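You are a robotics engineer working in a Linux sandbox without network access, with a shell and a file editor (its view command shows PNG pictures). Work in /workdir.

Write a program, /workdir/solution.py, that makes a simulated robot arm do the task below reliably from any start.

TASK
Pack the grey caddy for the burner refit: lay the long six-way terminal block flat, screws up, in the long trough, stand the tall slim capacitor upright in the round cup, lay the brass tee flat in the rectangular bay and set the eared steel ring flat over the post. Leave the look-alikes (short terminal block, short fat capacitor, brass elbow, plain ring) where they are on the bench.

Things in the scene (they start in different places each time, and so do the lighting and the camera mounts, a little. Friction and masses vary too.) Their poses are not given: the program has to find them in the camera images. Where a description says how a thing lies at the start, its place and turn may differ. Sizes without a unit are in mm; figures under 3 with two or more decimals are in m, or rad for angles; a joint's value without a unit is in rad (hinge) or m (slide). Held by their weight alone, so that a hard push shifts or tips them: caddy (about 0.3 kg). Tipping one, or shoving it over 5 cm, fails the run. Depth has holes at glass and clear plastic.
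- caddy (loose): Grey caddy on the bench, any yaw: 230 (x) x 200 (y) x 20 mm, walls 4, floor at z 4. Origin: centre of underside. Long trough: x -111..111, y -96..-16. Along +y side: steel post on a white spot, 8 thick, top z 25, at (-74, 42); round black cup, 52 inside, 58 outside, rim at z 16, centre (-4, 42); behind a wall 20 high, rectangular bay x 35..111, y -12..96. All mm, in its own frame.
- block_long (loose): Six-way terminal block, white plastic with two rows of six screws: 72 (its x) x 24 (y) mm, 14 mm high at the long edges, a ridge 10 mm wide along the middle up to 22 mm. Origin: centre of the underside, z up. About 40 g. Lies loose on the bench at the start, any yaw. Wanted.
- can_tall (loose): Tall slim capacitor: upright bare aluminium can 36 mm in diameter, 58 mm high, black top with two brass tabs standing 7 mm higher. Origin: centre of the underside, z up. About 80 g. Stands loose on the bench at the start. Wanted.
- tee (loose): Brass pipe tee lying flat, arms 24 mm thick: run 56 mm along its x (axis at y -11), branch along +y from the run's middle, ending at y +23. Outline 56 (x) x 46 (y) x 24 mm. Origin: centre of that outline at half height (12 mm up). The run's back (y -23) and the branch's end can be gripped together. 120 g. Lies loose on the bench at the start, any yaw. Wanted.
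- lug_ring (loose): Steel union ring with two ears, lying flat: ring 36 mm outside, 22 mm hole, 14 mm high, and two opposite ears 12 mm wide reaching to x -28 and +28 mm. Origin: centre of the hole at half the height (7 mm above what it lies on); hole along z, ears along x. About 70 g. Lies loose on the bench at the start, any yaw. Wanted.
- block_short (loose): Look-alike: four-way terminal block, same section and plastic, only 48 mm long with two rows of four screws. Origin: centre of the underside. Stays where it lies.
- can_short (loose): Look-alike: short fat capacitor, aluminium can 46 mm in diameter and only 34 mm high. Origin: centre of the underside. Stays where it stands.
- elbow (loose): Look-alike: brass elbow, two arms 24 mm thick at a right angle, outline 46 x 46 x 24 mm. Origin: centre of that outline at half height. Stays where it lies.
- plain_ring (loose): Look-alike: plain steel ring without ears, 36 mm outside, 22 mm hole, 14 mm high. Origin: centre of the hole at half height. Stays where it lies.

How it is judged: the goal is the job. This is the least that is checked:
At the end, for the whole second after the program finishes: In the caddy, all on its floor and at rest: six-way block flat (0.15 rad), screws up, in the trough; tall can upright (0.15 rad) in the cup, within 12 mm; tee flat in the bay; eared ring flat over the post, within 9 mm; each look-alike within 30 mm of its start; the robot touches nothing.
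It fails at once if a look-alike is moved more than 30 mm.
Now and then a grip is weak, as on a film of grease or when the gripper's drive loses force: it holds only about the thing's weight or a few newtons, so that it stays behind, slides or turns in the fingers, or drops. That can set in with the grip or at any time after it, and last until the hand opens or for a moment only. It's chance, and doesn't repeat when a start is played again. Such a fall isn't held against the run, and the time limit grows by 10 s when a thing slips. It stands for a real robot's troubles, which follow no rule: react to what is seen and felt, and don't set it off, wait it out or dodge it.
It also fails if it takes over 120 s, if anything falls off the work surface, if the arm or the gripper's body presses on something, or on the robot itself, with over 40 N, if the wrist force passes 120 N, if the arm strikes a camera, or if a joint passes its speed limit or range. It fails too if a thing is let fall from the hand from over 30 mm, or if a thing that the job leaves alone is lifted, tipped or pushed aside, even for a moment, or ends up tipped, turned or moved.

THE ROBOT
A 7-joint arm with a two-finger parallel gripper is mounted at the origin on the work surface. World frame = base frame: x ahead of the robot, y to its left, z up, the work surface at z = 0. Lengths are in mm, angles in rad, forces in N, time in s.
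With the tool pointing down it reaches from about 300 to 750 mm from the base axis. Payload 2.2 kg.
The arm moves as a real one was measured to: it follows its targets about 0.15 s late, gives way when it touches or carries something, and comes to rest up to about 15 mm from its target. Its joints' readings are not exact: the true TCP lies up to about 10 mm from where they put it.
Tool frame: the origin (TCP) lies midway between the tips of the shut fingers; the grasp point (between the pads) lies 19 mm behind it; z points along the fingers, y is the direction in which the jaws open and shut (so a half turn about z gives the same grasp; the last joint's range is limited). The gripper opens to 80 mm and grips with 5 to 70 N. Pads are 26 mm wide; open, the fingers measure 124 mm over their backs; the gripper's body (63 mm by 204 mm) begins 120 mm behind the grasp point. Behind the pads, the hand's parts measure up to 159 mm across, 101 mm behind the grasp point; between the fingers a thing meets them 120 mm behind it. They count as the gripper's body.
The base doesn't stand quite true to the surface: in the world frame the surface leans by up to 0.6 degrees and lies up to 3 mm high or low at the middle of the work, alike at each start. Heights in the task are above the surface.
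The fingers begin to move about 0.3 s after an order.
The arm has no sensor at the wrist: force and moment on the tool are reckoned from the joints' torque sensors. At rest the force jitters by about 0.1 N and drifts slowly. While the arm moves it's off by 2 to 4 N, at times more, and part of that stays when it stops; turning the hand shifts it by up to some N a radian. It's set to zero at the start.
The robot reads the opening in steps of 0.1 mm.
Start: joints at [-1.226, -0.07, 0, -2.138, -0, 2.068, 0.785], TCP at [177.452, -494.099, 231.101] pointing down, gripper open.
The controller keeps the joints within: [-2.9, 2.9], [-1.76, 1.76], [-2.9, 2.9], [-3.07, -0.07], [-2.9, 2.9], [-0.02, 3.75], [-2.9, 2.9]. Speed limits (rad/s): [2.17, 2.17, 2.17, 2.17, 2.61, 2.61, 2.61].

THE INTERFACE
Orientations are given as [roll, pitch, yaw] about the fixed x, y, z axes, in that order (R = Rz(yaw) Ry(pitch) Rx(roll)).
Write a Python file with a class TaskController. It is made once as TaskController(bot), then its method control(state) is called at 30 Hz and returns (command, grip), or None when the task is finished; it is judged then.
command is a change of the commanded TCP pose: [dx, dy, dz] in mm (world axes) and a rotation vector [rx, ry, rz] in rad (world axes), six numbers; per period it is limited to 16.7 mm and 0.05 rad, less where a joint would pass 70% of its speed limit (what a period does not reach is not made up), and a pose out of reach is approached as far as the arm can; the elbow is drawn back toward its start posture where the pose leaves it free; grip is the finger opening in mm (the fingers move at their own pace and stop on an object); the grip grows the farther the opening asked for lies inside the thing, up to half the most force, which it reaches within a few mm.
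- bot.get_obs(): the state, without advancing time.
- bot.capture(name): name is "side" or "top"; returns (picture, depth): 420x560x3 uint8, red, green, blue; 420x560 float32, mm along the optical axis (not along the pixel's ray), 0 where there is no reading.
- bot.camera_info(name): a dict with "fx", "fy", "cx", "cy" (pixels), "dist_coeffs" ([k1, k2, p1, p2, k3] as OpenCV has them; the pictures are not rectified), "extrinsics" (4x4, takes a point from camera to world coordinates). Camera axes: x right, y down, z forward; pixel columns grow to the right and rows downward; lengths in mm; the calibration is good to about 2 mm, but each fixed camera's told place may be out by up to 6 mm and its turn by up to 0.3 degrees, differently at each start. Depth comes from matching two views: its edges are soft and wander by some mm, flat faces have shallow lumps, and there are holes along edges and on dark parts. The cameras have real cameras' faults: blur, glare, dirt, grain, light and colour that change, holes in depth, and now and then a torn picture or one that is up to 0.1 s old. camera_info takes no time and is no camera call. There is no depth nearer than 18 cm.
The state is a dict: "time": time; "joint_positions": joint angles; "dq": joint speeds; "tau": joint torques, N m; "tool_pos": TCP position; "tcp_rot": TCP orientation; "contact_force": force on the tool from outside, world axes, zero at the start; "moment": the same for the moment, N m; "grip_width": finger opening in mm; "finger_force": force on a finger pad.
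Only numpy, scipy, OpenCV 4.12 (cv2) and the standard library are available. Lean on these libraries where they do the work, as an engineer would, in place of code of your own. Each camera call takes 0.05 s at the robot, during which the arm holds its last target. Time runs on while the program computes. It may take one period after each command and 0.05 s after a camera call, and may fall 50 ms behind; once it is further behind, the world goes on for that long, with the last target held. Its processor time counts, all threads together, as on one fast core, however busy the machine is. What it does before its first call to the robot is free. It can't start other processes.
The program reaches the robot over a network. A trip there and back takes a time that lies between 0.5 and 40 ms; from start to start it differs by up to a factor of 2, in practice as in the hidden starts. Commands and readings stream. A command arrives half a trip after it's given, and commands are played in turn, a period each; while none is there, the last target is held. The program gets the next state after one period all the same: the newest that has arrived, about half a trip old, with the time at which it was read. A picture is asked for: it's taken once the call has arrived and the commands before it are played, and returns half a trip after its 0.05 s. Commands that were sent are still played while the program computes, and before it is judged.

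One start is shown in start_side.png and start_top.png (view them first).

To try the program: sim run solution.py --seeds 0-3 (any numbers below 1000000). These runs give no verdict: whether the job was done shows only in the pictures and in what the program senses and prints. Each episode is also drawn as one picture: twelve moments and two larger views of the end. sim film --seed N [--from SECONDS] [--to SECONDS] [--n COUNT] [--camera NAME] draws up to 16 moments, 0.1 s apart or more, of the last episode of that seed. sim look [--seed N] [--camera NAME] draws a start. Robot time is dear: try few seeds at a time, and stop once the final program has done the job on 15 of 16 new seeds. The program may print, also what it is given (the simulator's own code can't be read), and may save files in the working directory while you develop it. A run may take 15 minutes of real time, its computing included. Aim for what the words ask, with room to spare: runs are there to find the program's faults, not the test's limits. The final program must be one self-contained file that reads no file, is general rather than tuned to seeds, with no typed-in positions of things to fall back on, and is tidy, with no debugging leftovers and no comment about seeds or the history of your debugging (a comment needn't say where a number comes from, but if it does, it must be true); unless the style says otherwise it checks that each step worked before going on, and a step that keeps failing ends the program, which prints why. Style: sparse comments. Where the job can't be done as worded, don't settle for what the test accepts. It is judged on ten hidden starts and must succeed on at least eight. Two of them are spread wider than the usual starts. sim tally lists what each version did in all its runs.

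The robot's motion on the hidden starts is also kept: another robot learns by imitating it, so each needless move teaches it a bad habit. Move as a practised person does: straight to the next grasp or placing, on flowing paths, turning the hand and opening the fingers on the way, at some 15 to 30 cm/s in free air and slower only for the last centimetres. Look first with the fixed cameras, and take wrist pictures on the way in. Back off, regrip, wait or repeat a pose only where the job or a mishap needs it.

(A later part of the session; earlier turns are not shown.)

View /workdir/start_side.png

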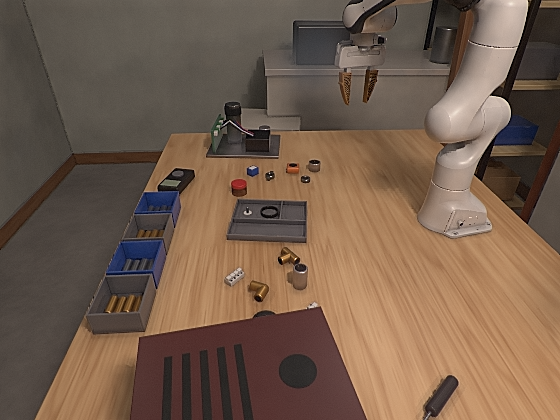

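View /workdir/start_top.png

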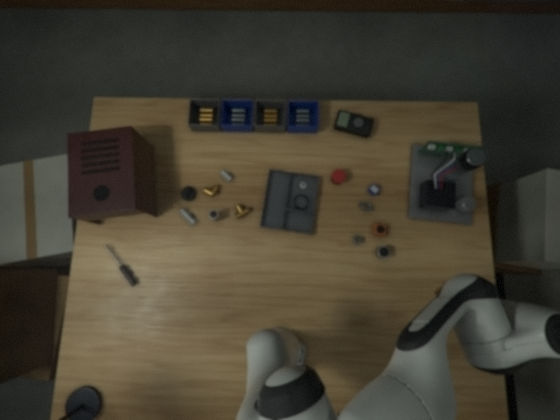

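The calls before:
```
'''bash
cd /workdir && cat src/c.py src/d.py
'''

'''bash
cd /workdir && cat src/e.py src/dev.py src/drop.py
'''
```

```text
# ---------------------------------------------------------------- the hand

# A finger is a wedge: its thickness at each distance from the tip.
FINGER_RISE = np.array([0.0, 6.0, 31.0, 56.0, 86.0, 120.0])
FINGER_THICKNESS = np.array([0.7, 3.2, 16.8, 26.4, 37.4, 38.2])
BODY_CORNERS = np.array([(x * half, y * 102.0, z) for half, z in ((16, -112), (24, -137), (32, -215))
                         for x in (-1, 1) for y in (-1, 1)])

# Denavit-Hartenberg rows of the arm: a, d and alpha in quarter turns.
LINKS = [(0, 333, 0), (0, 0, -1), (0, 316, 1), (82.5, 0, 1), (-82.5, 384, -1), (0, 0, 1), (88, 0, 1)]
JOINT_SPEEDS = np.array([2.17, 2.17, 2.17, 2.17, 2.61, 2.61, 2.61])
# This arm's true joint angles less their readings, calibrated from finger pictures and bench touches.
JOINT_OFFSETS = np.array([1.3, 5.5, 1.6, 0.3, 13.3, -16.7, -12.5]) / 1000


def finger_corners(opening):
    """Corners of both fingers' outline in the tool frame."""
    profile = np.r_[np.c_[FINGER_THICKNESS, -FINGER_RISE], [[0.6, 0], [0.6, -120]]]
    return np.array([[(x, side * (opening / 2 + y), z) for y, z in profile for x in (-12.1, 12.1)] for side in (-1, 1)])


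def jacobian(joints, tip):
    """How the tip moves and turns with each joint."""
    origin, frame, origins, axes = np.zeros(3), np.eye(3), [], []
    for angle, (a, d, alpha) in zip(joints, LINKS):
        frame = frame @ [[1, 0, 0], [0, 1 - abs(alpha), -alpha], [0, alpha, 1 - abs(alpha)]]
        origin = origin + frame @ [a, 0, d]
        origins.append(origin)
        axes.append(frame[:, 2].copy())
        frame[:, :2] = frame[:, :2] @ rot2(angle)
    return np.hstack([np.cross(axes, tip - np.array(origins)), axes]).T


def yellowness(picture):
    r, _, b = cv2.split(picture)
    return (r - b) / (r + b + 12)


class FingerFit:
    """Finds the amber fingers in a side picture, against the view from the start."""

    FINE = 4
    STEPS = np.array([1.0, 1.0, 1.0, 0.02, 0.02, 0.04])
    PRIOR = np.diag(1 / np.array([10, 10, 10, 0.02, 0.02, 0.02]) ** 2)

    def __init__(self, side, picture, hand, opening, moved):
        """`moved` lists corner sets, in the bench frame, of things that differ from the start."""
        self.camera, self.hand = side.camera, hand
        self.corners = finger_corners(opening)
        uv = self.camera.project(hand.apply(self.corners)).reshape(-1, 2)
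        self.low = np.clip(uv.min(0).astype(int) - 12, 0, [540, 400])
        high = np.clip(uv.max(0).astype(int) + 13, self.low + 20, [560, 420])
        self.size = high - self.low
        window = np.s_[self.low[1]:high[1], self.low[0]:high[0]]
        self.picture, self.backdrop = blur(picture[window], 0.8), blur(side.picture[window], 0.8)
        distance = np.linalg.norm(side.points[window] - self.camera.pos, axis=-1)
        front = side.seen[window] & (distance < np.linalg.norm(hand.pos - self.camera.pos) - 30)
        hidden = front | ~side.seen[window] & ndimage.binary_dilation(front, iterations=5)
        hidden |= self.cover([hand.apply(BODY_CORNERS), *moved]) > 0.1
        self.usable = ~ndimage.binary_dilation(hidden, iterations=2)

    def cover(self, solids):
        canvas = np.zeros(self.size[::-1] * self.FINE, np.uint8)
        for solid in solids:
            uv = (self.camera.project(solid) - self.low + 0.5) * self.FINE - 0.5
            cv2.fillConvexPoly(canvas, cv2.convexHull(np.round(uv * 16).astype(np.int32)), 255, shift=4)
        return cv2.resize(canvas, tuple(self.size), interpolation=cv2.INTER_AREA) / np.float32(255)

    def draw(self, error):
        return blur(self.cover(self.hand.nudged(error).apply(self.corners)), 1.2)

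    def search(self, share):
        image, backdrop = yellowness(self.picture), yellowness(self.backdrop)
        backdrop += np.median((image - backdrop)[self.usable & (share < 0.05)])
        amber = np.percentile(image[self.usable & (share > 0.5)], 70)
        gain = (np.minimum((image - backdrop) ** 2, 0.05) - np.minimum((image - amber) ** 2, 0.05)) * self.usable
        score = cv2.matchTemplate(gain.astype(np.float32), share[7:-7, 7:-7], cv2.TM_CCORR)
        shift = np.array(cv2.minMaxLoc(score)[3]) - 7.0
        pitch = (self.hand.pos - self.camera.pos) @ self.camera.rot[:, 2] / self.camera.focal[0]
        return np.r_[self.camera.rot[:, :2] @ shift * pitch, 0, 0, 0]

    def solve(self):
        """Information matrix and vector of the hand's pose error, or None if the fingers are not seen."""
        share = self.draw(np.zeros(6))
        if (self.usable & (share > 0.5)).sum() < max(0.2 * share.sum(), 80) or not (self.usable & (share < 0.05)).any():
            return None
        error = self.search(share)
        for step in range(5):
            share = self.draw(error)
            inner, outer = self.usable & (share > 0.8), self.usable & (share < 0.03)
            band = self.usable & (share > 0.03) & (share < 0.97)
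            if inner.sum() < 15 or band.sum() < 40:
                return None
            if step % 2 == 0:
                # This mix of the colours is zero on the fingers however they are lit.
                ratio = np.median(self.picture[inner][:, 2] / (self.picture[inner][:, 0] + 1))
                image, backdrop = (p[..., 2] - ratio * p[..., 0] for p in (self.picture, self.backdrop))
                backdrop *= masked_blur(image * backdrop, outer, 3) / (masked_blur(backdrop**2, outer, 3) + 1e-3)
                changes = np.stack([self.draw(error + s) - self.draw(error - s) for s in np.diag(self.STEPS)], -1)
            misfit = image[band] - (1 - share[band]) * backdrop[band]
            slopes = -changes[band] / (2 * self.STEPS) * backdrop[band, None]
            noise = max(1.5 * np.median(abs(misfit)), 1.0)
            weight = 1 / (1 + (misfit / (2 * noise)) ** 2) / (4 * noise) ** 2
            information = slopes.T @ (slopes * weight[:, None])
            error = error + np.linalg.solve(information + self.PRIOR, slopes.T @ (misfit * weight) - self.PRIOR @ error)
        if np.median(backdrop[band]) < 1.5 * noise:
            return None
        return information, (information + self.PRIOR) @ error


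class HandEye:
    """Kalman filter for where the hand is as the cameras see it.

    The state is the seven joint offsets, then the shift, turn and scale of the cameras' frame.
    """

    def __init__(self):
        self.state = np.r_[JOINT_OFFSETS, np.zeros(5)]
        self.covariance = np.diag(np.r_[[0.001] * 7, 3.5, 3.5, 0.3, 0.0025, 0.002] ** 2)
        self.sightings = 0

    def read(self, state):
        """The hand's pose by the joint readings, and how the filter's state displaces it."""
        tip = np.asarray(state["tool_pos"], float)
        told = Pose(BENCH_TILT @ tip + BENCH_SHIFT, BENCH_TILT @ Rotation.from_euler("xyz", state["tcp_rot"]).as_matrix())
        x, y = told.pos[:2] - [500, 0]
        frame = np.zeros((6, 5))
        frame[:3] = [[1, 0, 0, -y, x], [0, 1, 0, x, y], [0, 0, 1, 0, 0]]
        return told, np.hstack([jacobian(state["joint_positions"], tip), frame])

    def update(self, effect, information, evidence, ray):
        scatter = np.diag(np.array([0.7, 0.9, 0.9, 0.015, 0.015, 0.03]) ** 2)
        scatter[:3, :3] += 15.0**2 * np.outer(ray, ray)
        soften = np.linalg.inv(np.eye(6) + information @ (scatter + effect @ self.covariance @ effect.T))
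        precision, pull = soften @ information, soften @ evidence
        if pull @ np.linalg.solve(precision + 1e-9 * np.eye(6), pull) > 25:
            return False
        gain = self.covariance @ effect.T
        self.state = self.state + gain @ pull
        self.covariance = self.covariance - gain @ precision @ gain.T
        self.sightings += 1
        return True


# ---------------------------------------------------------------- planning

MAP = Grid((160, 900), (-640, 640), 2)


@dataclass
class Grasp:
    jaw: float          # direction of the jaws in the part's frame
    centre: tuple       # in the part's frame
    width: float
    tip: float          # height of the fingertips above the part's underside
    turns: tuple        # the part's yaws in the caddy that leave the fingers room
    cost: float = 0.0


@dataclass
class Job:
    slot: tuple         # where the part's origin goes, in the caddy's frame
    leeway: tuple       # how far from there it still is in its place
    guard: float        # height above the floor of the wall, rim or post it must get past


JOBS = {
    "block_long": Job((0, -56), (80, 31), 16),
    "can_tall": Job(CUP, (12, 12), 12),
    "tee": Job((73, 42), (19, 35), 16),
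    "lug_ring": Job(POST, (12, 12), 21),
}
ALONG, ACROSS, ANY = (0, np.pi), (np.pi / 2, -np.pi / 2), tuple(np.arange(12) * np.pi / 6)
GRASPS = {
    "block_long": [Grasp(np.pi / 2, (x, 0), 24, 3, ALONG, abs(x) / 8) for x in (0, -10, 10, -20, 20)],
    "can_tall": [Grasp(jaw / 2, (0, 0), 36, 20, ANY) for jaw in ANY],
    "can_fallen": [Grasp(np.pi / 2, (9, 0), 36, 10, ANY)],
    "tee": [Grasp(np.pi / 2, (0, 0), 46, 3, ALONG), Grasp(0, (0, -10), 56, 3, ACROSS, 3)],
    "lug_ring": [Grasp(np.pi / 2, (0, 0), 36, 2.5, ALONG), Grasp(0, (0, 0), 56, 2.5, ACROSS, 4)],
}


@cache
def hand_points(opening):
    """Points on the fingers, the body and the wrist, in the tool frame."""
    rise = np.r_[0:60:6, 60:121:15]
    back = opening / 2 + np.interp(rise, FINGER_RISE, FINGER_THICKNESS) + 1
    fingers = [(x, share * y, -z) for y, z in zip(back, rise) for x in (-13, 0, 13) for share in (-1, -0.7, 0.7, 1)]
    body = [(x * half, y, -z) for half, z in ((24, 137), (28, 165), (32, 195), (32, 225))
            for x in (-1, 0, 1) for y in (-104, -50, 0, 50, 104)]
    wrist = [(x, y, -z) for z in (250, 330, 420) for x, y in circle((0, 0), 75, 8)]
    return np.array(fingers + body + wrist)


def downward(jaw, pitch=0.0, roll=0.0):
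    """The tool pointing down with its jaws along `jaw`, leaned about them (pitch) or across them (roll)."""
    return turn([0, 0, jaw + np.pi / 2]) @ np.diag([1, -1, -1]) @ turn([0, pitch, 0]) @ turn([roll, 0, 0])


def wrist_of(hand):
    return hand.pos - 419 * hand.rot[:, 2]


def bearing(point):
    return np.arctan2(point[1], point[0])


def wrist_angle(hand):
    """About where the last joint stands."""
    return wrap(bearing(wrist_of(hand)) - bearing(hand.rot[:, 0]) + np.pi / 4)


def awkwardness(hand):
    """Zero where the arm reaches with ease; grows as it is stretched, folded or twisted to its limits."""
    wrist = wrist_of(hand)
    radius, lean = np.hypot(*wrist[:2]), np.arccos(min(-hand.rot[2, 2], 1))
    return (max(np.hypot(radius - 88, wrist[2] - 333) - 690, 0) + max(300 + 60 * lean - radius, 0) / 3
            + 300 * max(abs(wrist_angle(hand)) - 2.6 + 0.5 * lean, 0) + 300 * max(lean - 1.1, 0))


def cells(xy):
    index = np.clip(np.round((xy - MAP.origin) / MAP.step).astype(int), 0, np.array(MAP.shape) - 1)
    return index[..., 0], index[..., 1]


class Obstacles:
    """Sideways distance to whatever stands higher than a point."""

    LEVELS = np.array([1.0, 12, 18, 21, 27, 36, 47, 58, 72, 100, 130, 160, 185, 205, 230])

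    def __init__(self, heights):
        self.distance = np.array([cv2.distanceTransform((heights <= level).astype(np.uint8), cv2.DIST_L2, 3)
                                  for level in self.LEVELS])

    def clearance(self, points):
        level = np.maximum(np.searchsorted(self.LEVELS, points[..., 2], "right") - 1, 0)
        return float(self.distance[(level, *cells(points[..., :2]))].min()) * MAP.step - 1


class Scene:
    """The caddy's pose, how the wanted parts lie, and a height map of everything that stays."""

    def __init__(self, top, relief, caddy, lies):
        self.caddy, self.parts = caddy, {name: lies[name] for name in JOBS}
        height = blur(top.layers[..., 3], 0.7)
        solid = (height > 8) | (height > 4.5) & (abs(relief[..., 1] - relief[..., 2]) > 0.15)
        solid = ndimage.binary_opening(solid & ~pixels_of(top.camera, lies.values(), 3), np.ones((2, 2)))
        arm = ndimage.binary_dilation(top.layers[..., 3] > 215, iterations=4)
        points = top.points[solid & top.seen & ~arm]
        points = points[box(points, 164, 896, -636, 636) & ~box(to_local(caddy, points[:, :2]), -126, 126, -111, 111)]
        self.fixed = np.zeros(MAP.shape, np.float32)
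        np.maximum.at(self.fixed, cells(points[:, :2]), points[:, 2] + 2)
        self.fixed = cv2.morphologyEx(self.fixed, cv2.MORPH_CLOSE, np.ones((5, 5)))
        for name in lies.keys() - JOBS.keys():
            self.fixed[cells(lies[name].outline())] = KINDS[name].height

    def others(self, name):
        return [lie for other, lie in self.parts.items() if other != name]

    def obstacles(self, without=None):
        heights = self.fixed.copy()
        heights[cells(to_world(self.caddy, circle(CUP, 28, 150)))] = 16
        for a, b in WALLS:
            heights[cells(to_world(self.caddy, Grid((a[0] - 1, b[0] + 2), (a[1] - 1, b[1] + 2), 1).xy))] = 20
        if without != "lug_ring":
            heights[cells(to_world(self.caddy, circle(POST, 3)))] = 25
        for lie in self.others(without):
            heights[cells(lie.outline())] = lie.base + KINDS[lie.shape].height
        return Obstacles(heights)

    def in_place(self, name):
        lie, job = self.parts[name], JOBS[name]
        near = (abs(to_local(self.caddy, lie.pose[:2]) - job.slot) <= job.leeway).all()
        return near and lie.shape == name and lie.base == FLOOR


@dataclass
class Plan:
    name: str
    grasp: Grasp
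    pick: Pose
    place: Pose
    target: Lie
    opening: float
    room: float
    cost: float


def stances(shape):
    """Tiers of (pitch, roll, rise) for the hand; the second is for where the first has no room."""
    if shape == "can_fallen":
        return [[(sign * pitch, 0, 0) for pitch in (0.8, 0.65, 0.5, 1.0) for sign in (-1, 1)]]
    rolls = (0, -0.14, 0.14, -0.26, 0.26) if shape == "block_long" else (0,)
    rises = {"can_tall": (15,), "lug_ring": ()}.get(shape, (6,))
    leans = [(pitch, roll, 0) for pitch in (0, -0.25, 0.25, -0.45, 0.45) for roll in rolls if pitch or roll]
    return [[(0, 0, 0)], [(0, 0, rise) for rise in rises] + leans]


def plan_transfer(scene, name, hand, obstacles):
    """The grasp and placing with the best mix of room for the fingers and little turning."""
    lie, best = scene.parts[name], None
    for tier in stances(lie.shape):
        for (pitch, roll, rise), grasp, gap, flip in product(tier, GRASPS[lie.shape], (20, 14, 10), (0, np.pi)):
            cost = grasp.cost + (20 - gap) ** 2 / 12 + 14 * abs(pitch) * (lie.shape == name) + 40 * abs(roll) + rise / 2
            if best and cost > best.cost:
                continue
            opening = grasp.width + gap
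            rot = downward(lie.pose[2] + grasp.jaw + flip, pitch, roll)
            tip = max(grasp.tip + rise, 2 + 13 * abs(np.sin(pitch)) + opening / 2 * abs(np.sin(roll)))
            pads = at_height(to_world(lie.pose, grasp.centre), lie.base + tip + 8)
            pick = Pose(pads - 8 * rot[:, 2] / rot[2, 2], rot)
            room = min(obstacles.clearance(pick.backed(d).apply(hand_points(opening))) for d in ((0, 25) if roll else (0,)))
            cost += 2 * max(12 - room, 0) + 6 * max(4 - room, 0) + abs(wrist_angle(pick) - wrist_angle(hand)) + awkwardness(pick)
            if best and cost > best.cost:
                continue
            held = lie.frame().inverse() @ pick
            for yaw in grasp.turns:
                target = Lie(name, np.r_[to_world(scene.caddy, JOBS[name].slot), scene.caddy[2] + yaw], FLOOR)
                place = target.frame() @ held
                total = cost + abs(wrist_angle(place) - wrist_angle(pick)) + awkwardness(place) + 8 * (1 + place.rot[2, 2])
                if best and total > best.cost:
                    continue
                total += 2 * max(6 - obstacles.clearance(place.apply(hand_points(grasp.width + 12))), 0)
                if best is None or total < best.cost:
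                    best = Plan(name, grasp, pick, place, target, opening, room, total)
        if best.cost < 12:
            break
    return best


def route(start, goal, height):
    """Positions and orientations along an arch: up to `height`, across while the hand turns, and down."""
    rise, fall = (p.way_out() * max(height - p.pos[2], 0) / p.way_out()[2] for p in (start, goal))
    first, second = start.pos + rise, goal.pos + fall
    length = np.linalg.norm(second - first) + 1e-6
    bend = min(0.4 * length, 90) * (second - first) / length
    before, after = (v * min(1, 45 / (np.linalg.norm(v) + 1e-6)) for v in (rise, fall))
    u = np.linspace(0, 1, 16)[:, None]
    corners = np.vstack([start.pos, first - (1 - u) ** 2 * before + u**2 * bend,
                         second - (1 - u) ** 2 * bend - u**2 * after, goal.pos])
    along = np.r_[0, np.cumsum(np.linalg.norm(np.diff(corners, axis=0), axis=1) + 1e-6)]
    steps = np.linspace(0, along[-1], max(int(along[-1] / 3), 12))
    points = np.stack([np.interp(steps, along, corners[:, k]) for k in range(3)], 1)
    share = np.clip((steps - along[4]) / (along[-4] - along[4]), 0, 1)
    share = (share + share**2 * (3 - 2 * share)) / 2
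    flip = np.diag([1, -1, -1])
    angles = np.array([Rotation.from_matrix(p.rot @ flip).as_euler("ZYX") for p in (start, goal)])
    angles[:, 0] = [bearing(wrist_of(p)) + np.pi / 4 - wrist_angle(p) for p in (start, goal)]
    return points, Rotation.from_euler("ZYX", angles[0] + share[:, None] * (angles[1] - angles[0])).as_matrix() @ flip


def clear_route(start, goal, obstacles, body, entry=25.0):
    """The lowest arch on which `body`, points in the tool frame, passes everything with room to spare."""
    lowest = max(goal.pos[2] + entry, min(start.pos[2] + 45, 70))
    for height in lowest + 12 * np.arange(12):
        points, rots = route(start, goal, height)
        sunk = points[:, None] + body @ rots.transpose(0, 2, 1) - [0, 0, 10]
        away = np.minimum(*(np.linalg.norm(np.cross(points - p.pos, p.way_out()), axis=1) for p in (start, goal)))
        if all(obstacles.clearance(sunk[part]) > need for part, need in ((away > 25, 12), (away > 8, 2)) if part.any()):
            break
    return points, rots
```

```text
# ---------------------------------------------------------------- motion

PERIOD = 1 / 30
CRUISE, ACCELERATION = 290.0, 800.0

# The arm acts like springs and dampers at its joints and at its flange, with dry friction.
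# SI units, fitted to its recorded motion.
DELAY = 0.1
JOINT_SPRINGS = np.array([30.5, 23.0, 38.0, 19.0, 26.5, 19.0, 7.6])
JOINT_DAMPERS = np.array([4.0, 4.9, 4.2, 4.0, 2.7, 1.8, 0.9])
JOINT_FRICTION = np.array([0.48, 0.78, 0.24, 0.77, 0.53, 0.67, 0.32])
FLANGE_SPRINGS, FLANGE_DAMPERS = np.repeat([550.0, 8.8], 3), np.repeat([38.0, 1.28], 3)
FLANGE_MASSES, JOINT_INERTIAS = np.repeat([4.0, 0.01], 3), np.array([0.4, 0.6, 0.4, 0.15, 0.08, 0.08, 0.08])
SMOOTHING = 17.0    # rad/s, of the filter on the reference


class Mishap(Exception):
    """Something went wrong that a fresh look and another try may mend."""


class Arm:
    """Keeps the hand on a moving reference pose. Methods that take time are generators of commands."""

    ERROR_LIMIT = np.array([8, 8, 8, 0.04, 0.04, 0.04])

    def __init__(self, state):
        self.eye = HandEye()
        self.sense(state)
        self.sent, self.offset = self.told, self.effect @ self.eye.state
        self.trim, self.push, self.drag = np.zeros(6), np.zeros(6), np.zeros(7)
        self.grip, self.holding = 80.0, False
        self.halt(self.hand)

    def halt(self, pose):
        self.reference = self.smooth = pose
        self.velocity, self.speed = np.zeros(6), 0.0
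        self.history = deque([(self.time, pose, self.velocity)], 10)

    def sense(self, state):
        self.time, self.width, self.squeeze = state["time"], state["grip_width"], state["finger_force"]
        self.force = np.asarray(state["contact_force"], float)
        self.told, self.effect = self.eye.read(state)
        self.hand = self.told.nudged(self.effect @ self.eye.state)

    def tracking_error(self):
        """How far the hand is off its path; being a little early or late on it does not count."""
        stamp, pose, velocity = min(self.history, key=lambda entry: abs(entry[0] + DELAY - self.time))
        error = pose.nudged(velocity * np.clip(self.time - DELAY - stamp, -PERIOD, PERIOD)).minus(self.hand)
        for part, brisk in ((np.s_[:3], 50.0), (np.s_[3:], 0.15)):
            v = velocity[part]
            error[part] -= v * (v @ error[part]) / (v @ v + brisk**2)
        return np.clip(error, -self.ERROR_LIMIT, self.ERROR_LIMIT)

    def lead(self, acceleration, error):
        """How far the target must run ahead of the hand to overcome friction, damping and inertia."""
        tip = self.effect[:, :7]
        flange = np.vstack([tip[:3] + np.cross(tip[3:].T, -207 * self.told.rot[:, 2]).T, tip[3:] * 1000]) / 1000
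        inverse = np.linalg.pinv(tip)
        rates = inverse @ self.velocity
        self.drag = np.clip(0.8 * self.drag + 12 * (rates + 2 * inverse @ error), -1, 1)

        def total(at_joints, at_flange):
            return np.diag(at_joints) + flange.T @ (at_flange[:, None] * flange)

        torque = (JOINT_FRICTION * self.drag + total(JOINT_DAMPERS, FLANGE_DAMPERS) @ rates
                  + total(JOINT_INERTIAS, FLANGE_MASSES) @ inverse @ acceleration)
        return tip @ np.linalg.solve(total(JOINT_SPRINGS, FLANGE_SPRINGS), torque)

    def tick(self, reference=None, correct=True):
        """One period. While `correct`, feedback works off the error that is left."""
        self.reference = reference or self.reference
        w = SMOOTHING
        acceleration = (w**2 * self.reference.minus(self.smooth) - (2 * w + w**2 * PERIOD) * self.velocity) / (1 + w * PERIOD) ** 2
        self.velocity = self.velocity + acceleration * PERIOD
        self.smooth = self.smooth.nudged(self.velocity * PERIOD)
        self.history.append((self.time, self.smooth, self.velocity))
        error = np.zeros(6)
        if correct:
            error = self.tracking_error()
            calm = 1 / (1 + (np.linalg.norm(self.velocity[:2]) / 80) ** 2)
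            self.trim = np.clip(self.trim + (1 + 1.2 * calm) * PERIOD * error, -3 * self.ERROR_LIMIT, 3 * self.ERROR_LIMIT)
            self.push = 0.2 * error
        self.offset += 0.3 * (self.effect @ self.eye.state - self.offset)
        step = self.smooth.nudged(self.lead(acceleration, error) + self.trim + self.push - self.offset).minus(self.sent)
        step /= max(1, np.linalg.norm(step[:3]) / 16, np.linalg.norm(step[3:]) / 0.049,
                    abs(np.linalg.pinv(self.effect[:, :7]) @ step / JOINT_SPEEDS).max() / (0.66 * PERIOD))
        self.sent = self.sent.nudged(step)
        yield np.r_[BENCH_TILT.T @ step[:3], BENCH_TILT.T @ step[3:]], self.grip
        if self.holding and self.width < self.grip + 3:
            self.holding, self.speed = False, 0.0
            raise Mishap("it slipped from the fingers")

    def follow(self, points, rots, final_speed=0.0, opening=None):
        """Run along a route; the fingers go to `opening` once the hand is clear of its start."""
        steps = np.c_[np.diff(points, axis=0), Rotation.from_matrix(rots[1:] @ rots[:-1].transpose(0, 2, 1)).as_rotvec()]
        lengths = np.linalg.norm(steps[:, :3], axis=1) + 1e-6
        along = np.r_[0, np.cumsum(lengths)]
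        heading = steps / lengths[:, None]
        bend = ndimage.gaussian_filter1d(np.linalg.norm(np.gradient(heading[:, :3], axis=0), axis=1) / lengths, 2)
        limit = np.minimum(np.sqrt(ACCELERATION / (bend + 1e-9)), 1.4 / (np.linalg.norm(heading[:, 3:], axis=1) + 1e-9))
        limit = np.r_[np.minimum(limit, CRUISE), max(final_speed, 10)]
        for k in reversed(range(len(lengths))):
            limit[k] = min(limit[k], np.sqrt(limit[k + 1] ** 2 + 1.4 * ACCELERATION * lengths[k]))
        done, k = 0.0, 0
        while done < along[-1]:
            strain = abs(np.linalg.pinv(self.effect[:, :7]) @ heading[k] / JOINT_SPEEDS).max()
            self.speed = min(self.speed + ACCELERATION * PERIOD, np.interp(done, along, limit), 0.58 / (strain + 1e-9))
            done = min(done + self.speed * PERIOD, along[-1])
            k = min(np.searchsorted(along, done) - 1, len(lengths) - 1)
            if opening and np.linalg.norm(self.hand.pos - points[0]) > 25:
                self.grip = opening
            yield from self.tick(Pose(points[k], rots[k]).nudged(steps[k] * (done - along[k]) / lengths[k]))
        self.grip = opening or self.grip

    def settle(self, tolerance, patience):
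        self.speed = 0.0
        start = self.time
        while self.time - start < patience:
            before = self.hand.pos
            yield from self.tick()
            if np.linalg.norm(self.reference.pos - self.hand.pos) < tolerance and np.linalg.norm(self.hand.pos - before) < 0.5:
                break

    def descend(self, goal, gate, tolerance, press):
        """Come down on `goal`, entering the last `gate` mm only when in line with it.

        Stops early on a force over `press`; returns how far the hand is short of the goal.
        """
        up = goal.way_out()
        left = (self.reference.pos - goal.pos) @ up
        forces = deque([self.force[2]], 15)
        start, arrived = self.time, None
        while True:
            short = (self.hand.pos - goal.pos) @ up
            forces.append(self.force[2])
            if self.force[2] - np.median(forces) > press and short < gate + 20:
                self.halt(goal.backed(short))
                return short
            wanted = min(90, 22 + 2.5 * left)
            if short > gate and self.time - start < 1.5:
                lined_up = np.clip(2 - np.linalg.norm(np.cross(goal.pos - self.hand.pos, up)) / tolerance, 0, 1)
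                wanted = min(wanted, max(lined_up * wanted, 5 * (left - gate - 2)))
            self.speed = min(self.speed + ACCELERATION * PERIOD, wanted)
            left = max(left - self.speed * PERIOD, 0)
            if left == 0:
                arrived = arrived or self.time
                if short < 1.2 or self.time - arrived > 0.6:
                    self.speed = 0.0
                    return short
            yield from self.tick(goal.backed(left))

    def shift(self, goal):
        yield from self.follow(np.linspace(self.reference.pos, goal.pos, 12), np.array([goal.rot] * 12))

    def close(self, width):
        """Close on a part; true if the grip is firm and as wide as the part."""
        self.grip, start = width - 16, self.time
        while self.squeeze < 20 and self.width > self.grip + 1 and self.time - start < 1.2:
            yield from self.tick(correct=self.width > width + 4)
        return self.squeeze >= 20 and -9 < self.width - width < 4

    def open(self, opening):
        self.holding, self.grip, self.speed, start = False, opening, 0.0, self.time
        while self.width < opening - 6:
            if self.time - start > 2:
                raise Failure("the fingers do not open")
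            yield from self.tick(correct=False)


# ---------------------------------------------------------------- the job

TRIES = 4
DEADLINE = 108.0


class TaskController:
    def __init__(self, bot):
        self.bot = bot
        self.templates = {name: Template(kind) for name, kind in KINDS.items()}
        self.arm = self.script = None
        self.disturbed = []

    def control(self, state):
        if self.arm is None:
            self.arm, self.script = Arm(state), self.run()
        self.arm.sense(state)
        try:
            return next(self.script, None)
        except Failure as reason:
            print(f"Stopped: {reason}.")
            return None

    def run(self):
        self.survey()
        tries = dict.fromkeys(JOBS, 0)
        while waiting := [name for name in JOBS if not self.scene.in_place(name)]:
            hopeful = [name for name in waiting if tries[name] < TRIES]
            if not hopeful or self.arm.time > DEADLINE:
                raise Failure(f"out of {'time' if hopeful else 'tries'} with {', '.join(waiting)} not in place")
            plan, obstacles = self.choose(hopeful)
            tries[plan.name] += 1
            try:
                yield from self.pick(plan)
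                yield from self.place(plan, obstacles)
            except Mishap as mishap:
                print(f"{plan.name}: {mishap}; looking again.")
                yield from self.review(self.arm.hand.pos, [plan.name] if len(waiting) > 1 else list(JOBS))
            else:
                if len(waiting) == 1:
                    yield from self.review(self.scene.caddy, list(JOBS))
        print("All four parts are seen in place.")

    def frames(self, name, count):
        return merge_frames([self.bot.capture(name) for _ in range(count)])

    def survey(self):
        """Line both cameras up with the bench and with each other, and find the caddy and the parts."""
        views = []
        for name, count, trust in (("top", 6, 0.35), ("side", 3, 0.85)):
            camera = Camera(self.bot.camera_info(name))
            picture, depth = self.frames(name, count)
            camera.level(depth, trust)
            views.append(View(camera, picture, depth))
        self.top, self.side = views
        above = caddy_from_above(self.top, rough_caddy(self.top))
        match_grain(self.top, self.side)
        aside = CaddyFit(self.side, above, 0.8).refine(above, 6)
        shift = (above - aside)[:2] * [0.4, 1.0]
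        self.side.camera.move(aside[:2], shift)
        caddy = aside + [*shift, 0]
        relief = relief_of(self.top, caddy)
        lies = identify(self.top, relief, self.templates)
        if missing := [name for name in JOBS if name not in lies]:
            raise Failure("cannot find " + ", ".join(missing))
        self.scene = Scene(self.top, relief, caddy, lies)
        self.start = caddy, list(self.scene.parts.values())
        self.arm.sense(self.bot.get_obs())

    def choose(self, names):
        """The nearest part that has room for the fingers.

        A stray in the caddy goes first; the ring, the tightest fit, rather waits until the fingers have been seen.
        """
        hand, options = self.arm.reference, []

        def remoteness(name):
            lie, unsure = self.scene.parts[name], name == "lug_ring" and not self.arm.eye.sightings
            return np.linalg.norm(lie.pose[:2] - hand.pos[:2]) + 200 * unsure - 1000 * (lie.base > 0)

        for name in sorted(names, key=remoteness):
            obstacles = self.scene.obstacles(without=name)
            plan = plan_transfer(self.scene, name, hand, obstacles)
            if plan.room >= 6 and plan.cost < 40:
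                return plan, obstacles
            options.append((plan, obstacles))
        plan, obstacles = min(options, key=lambda option: option[0].cost)
        if max(awkwardness(plan.pick), awkwardness(plan.place)) > 40:
            raise Failure(f"{plan.name} is out of reach")
        return plan, obstacles

    def sight_fingers(self):
        """Take a side picture of the resting, unloaded fingers and correct the hand's pose by it."""
        arm = self.arm
        before = arm.hand.pos
        picture = self.bot.capture("side")[0]
        arm.sense(self.bot.get_obs())
        if np.linalg.norm(arm.hand.pos - before) > 2.5:
            return
        if found := FingerFit(self.side, picture, arm.hand, arm.width, self.disturbed).solve():
            ray = arm.hand.pos - self.side.camera.pos
            arm.eye.update(arm.effect, *found, ray / np.linalg.norm(ray))

    def pick(self, plan):
        arm, lie = self.arm, self.scene.parts[plan.name]
        gate = lie.base + KINDS[lie.shape].height - plan.pick.pos[2] + 3
        unsure = arm.eye.sightings < 2
        path = clear_route(arm.reference, plan.pick.backed(gate + 12), self.scene.obstacles(), hand_points(plan.opening))
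        yield from arm.follow(*path, final_speed=0 if unsure else 70, opening=plan.opening)
        if unsure:
            yield from arm.settle(4, 0.5)
            for _ in range(2):
                self.sight_fingers()
                yield from arm.tick()
        if (yield from arm.descend(plan.pick, gate, 2.5, 9)) > 6:
            raise Mishap("the fingers met something on the way down")
        # The fingers take a moment to start closing, which leaves time for a picture.
        arm.grip = plan.grasp.width - 16
        yield from arm.tick()
        self.disturbed.append(lie.solid())
        self.sight_fingers()
        for _ in range(2):
            if (yield from arm.close(plan.grasp.width)):
                arm.holding = True
                return
            width, squeeze = arm.width, arm.squeeze
            yield from arm.open(plan.opening)
            if not -9 < width - plan.grasp.width < 4:
                break
        raise Mishap(f"no good grip ({width:.0f} mm, {squeeze:.0f} N)")

    def place(self, plan, obstacles):
        arm, guard = self.arm, JOBS[plan.name].guard
        body = np.vstack([hand_points(plan.grasp.width), plan.pick.inverse().apply(self.scene.parts[plan.name].solid())])
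        # The jaws centre the part; along the pads it stays where the hand met it.
        miss = (arm.hand.pos - plan.pick.pos) @ plan.pick.rot * [1, 0, 1]
        seat = Pose(plan.place.apply(miss), plan.place.rot).backed(-0.7)
        yield from arm.follow(*clear_route(arm.reference, seat.backed(guard + 15), obstacles, body), final_speed=70)
        short = yield from arm.descend(seat, guard + 3, 2.0, 6)
        # Stopping at the height of the rim, wall or post means the part stands on it.
        along = np.cross(seat.rot[:, 1], [0, 0, 1])
        for offset in (along, -along, seat.rot[:, 1], -seat.rot[:, 1], np.zeros(3)):
            if abs(short - guard) > 4:
                break
            goal = Pose(seat.pos + 7 * offset * [1, 1, 0], seat.rot)
            yield from arm.shift(arm.reference.backed(6))
            yield from arm.shift(goal.backed(guard + 8))
            short = yield from arm.descend(goal, guard + 3, 2.0, 6)
        yield from arm.open(plan.grasp.width + 12)
        self.scene.parts[plan.name] = plan.target
        self.disturbed.append(plan.target.solid())
        if short > 6:
            raise Mishap(f"it touched down {short:.0f} mm early")

    def stand_aside(self, heading):
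        arm = self.arm
        goal = Pose(at_height(430 * rot2(heading)[:, 0], 115.0), downward(heading - np.pi / 4 - np.clip(wrist_angle(arm.reference), -2.4, 2.4)))
        yield from arm.follow(*clear_route(arm.reference, goal, self.scene.obstacles(), hand_points(round(arm.width)), entry=0))
        yield from arm.settle(15, 0.3)

    def review(self, spot, names):
        """Move out of the top camera's way and see how the parts `names`, last known near `spot`, lie now."""
        scene, toward = self.scene, bearing(spot)
        side = -np.sign(toward) if abs(toward) > 0.25 else np.sign(bearing(self.arm.hand.pos) - toward) or -1
        for heading in np.clip([toward + 0.8 * side, toward - 0.9 * side, -1.3], -1.3, 1.3):
            yield from self.stand_aside(heading)
            view = View(self.top.camera, *self.frames("top", 4))
            look = SecondLook(self.top, *self.start, view, scene.caddy, self.templates)
            scene.caddy = look.caddy
            names = [name for name in names if not self.confirm(look, name)]
            names = [name for name in names if not self.recover(look, view, name, names)]
            self.arm.sense(self.bot.get_obs())
            if not names:
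                return
        raise Failure("lost sight of " + ", ".join(names))

    def confirm(self, look, name):
        """True if the part lies flat where it was last known."""
        known = self.scene.parts[name]
        if known.shape != name or not look.sees(known):
            return False
        lie, height, _ = look.examine(name, known.pose[:2], known.base + KINDS[name].level, self.scene.others(name))
        low, high = SEEN_HEIGHTS[name]
        if not low <= height <= high or np.linalg.norm(lie.pose[:2] - known.pose[:2]) > 11:
            return False
        self.scene.parts[name] = lie
        return True

    def recover(self, look, view, name, lost):
        """True if the part is found anywhere."""
        others = [lie for other, lie in self.scene.parts.items() if other not in lost]
        found = look.search((name, "can_fallen") if name == "can_tall" else (name,), others)
        if not found or not look.sees(found[0]):
            return False
        lie, height = found
        if height > SEEN_HEIGHTS[lie.shape][1]:
            lie.base += height - np.mean(SEEN_HEIGHTS[lie.shape])
        if lie.shape == "can_fallen":
            lie = black_end(lie, [view, View(self.side.camera, *self.frames("side", 3))])
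        self.scene.parts[name] = lie
        self.disturbed.append(lie.solid())
        return True


import pickle, os
class _Bot:
    def __init__(s,b,log): s.b,s.log=b,log
    def get_obs(s): return s.b.get_obs()
    def camera_info(s,n):
        s.log[n+'_info']=s.b.camera_info(n); return s.log[n+'_info']
    def capture(s,n):
        r=s.b.capture(n); s.log['caps'].append((n,s.b.get_obs(),(r[0],(r[1]*8).clip(0,65535).astype(np.uint16)))); return r
_Base=TaskController
class TaskController(_Base):
    def __init__(s,bot):
        s.log=dict(caps=[],ticks=[],sight=[],plans=[],ev=[]); super().__init__(_Bot(bot,s.log)); s.raw=bot
        np.set_printoptions(suppress=True,precision=1,linewidth=170)
    def control(s,st):
        try: r=super().control(st)
        except Exception:
            import traceback; traceback.print_exc(); r=None
        a=s.arm; s.log['ticks'].append((st,a.reference.pos,a.hand.pos,a.reference.minus(a.hand),a.trim.copy(),a.grip,a.holding,a.sent.pos,a.sent.rot))
        if r is None or (len(s.log['ticks'])%900==0 and False):
            s.log['final']=s.raw.capture('side')[0]
            if hasattr(s,'scene'): s.log['caddy']=s.scene.caddy; s.log['parts']={n:l.pose for n,l in s.scene.parts.items()}; s.log['cams']={n:(v.camera.rot,v.camera.pos,v.camera.depth_scale) for n,v in(('top',s.top),('side',s.side))}
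            k=0
            while True:
                try: f=open(f'data/r{k}.pkl','xb');break
                except FileExistsError:k+=1
            s.log['caps']=s.log['caps'][:50];pickle.dump(s.log,f);f.close();print('log',k,'eye',(a.eye.state-np.r_[JOINT_OFFSETS,np.zeros(5)])*np.r_[[1e3]*7,1,1,1,1e3,1e3],a.eye.sightings)
        return r
    def pick(s,p):
        s.log['ev'].append((s.arm.time,'pick',p.name,p.pick.pos,p.place.pos))
        print(f'{s.arm.time:.1f} {p.name} at',p.pick.pos,f'w{p.grasp.width} open{p.opening} room {p.room:.0f} cost {p.cost:.0f} lean {np.degrees(np.arccos(-p.pick.rot[2,2].clip(-1,1))):.0f} q7 {wrist_angle(p.pick):.1f}>{wrist_angle(p.place):.1f}')
        yield from super().pick(p)
        print(f'   {s.arm.time:.1f} gripped {s.arm.width:.1f} {s.arm.squeeze:.0f}N off',s.arm.hand.minus(p.pick)*[1,1,1,100,100,100])
    def place(s,p,o):
        s.log['ev'].append((s.arm.time,'place',p.name))
        yield from super().place(p,o)
        print(f'   {s.arm.time:.1f} placed off',s.arm.hand.minus(s.arm.reference)*[1,1,1,100,100,100],s.arm.hand.pos)
    def sight_fingers(s,*a):
        e=s.arm.eye;x0=e.state.copy();n=e.sightings
        super().sight_fingers(*a)
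        s.log['sight'].append((len(s.log['caps'])-1,list(s.disturbed),e.sightings>n,s.arm.effect@(e.state-x0)))
    def confirm(s,look,n):
        k=s.scene.parts[n];r=super().confirm(look,n);l=s.scene.parts[n]
        print(f'   confirm {n} {r}',l.pose[:2]-k.pose[:2],'caddy moved' if look.caddy is not s.start[0] else '',end=';' if n!='lug_ring' else '\n');return r
    def recover(s,look,v,n,lost):
        r=super().recover(look,v,n,lost);l=s.scene.parts[n];print(f'   {s.arm.time:.1f} recover {n} {r}',l.shape,l.pose,l.base,'in caddy frame',to_local(s.scene.caddy,l.pose[:2]));return r
_Dev=TaskController
class TaskController(_Dev):
    victim=None;t0=None;cur=None
    def place(s,p,o):
        s.cur=p;yield from super().place(p,o);s.cur=None
    def control(s,st):
        r=super().control(st)
        if r is None:return r
        h=int(s.scene.caddy[2]*1000)
        victim=VICTIMS[h%len(VICTIMS)]
        if s.t0 is None and s.cur and s.cur.name==victim and s.arm.holding:
            total=np.linalg.norm((s.cur.pick.pos-s.cur.place.pos)[:2])
            if np.linalg.norm((s.arm.reference.pos-s.cur.pick.pos)[:2])>total*(.02+.8*(h//7%10)/10)-30:s.t0=st['time'];print('   DROP',victim,s.arm.hand.pos)
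        if s.t0 and st['time']<s.t0+.15:return r[0],r[1]+22
        return r
```

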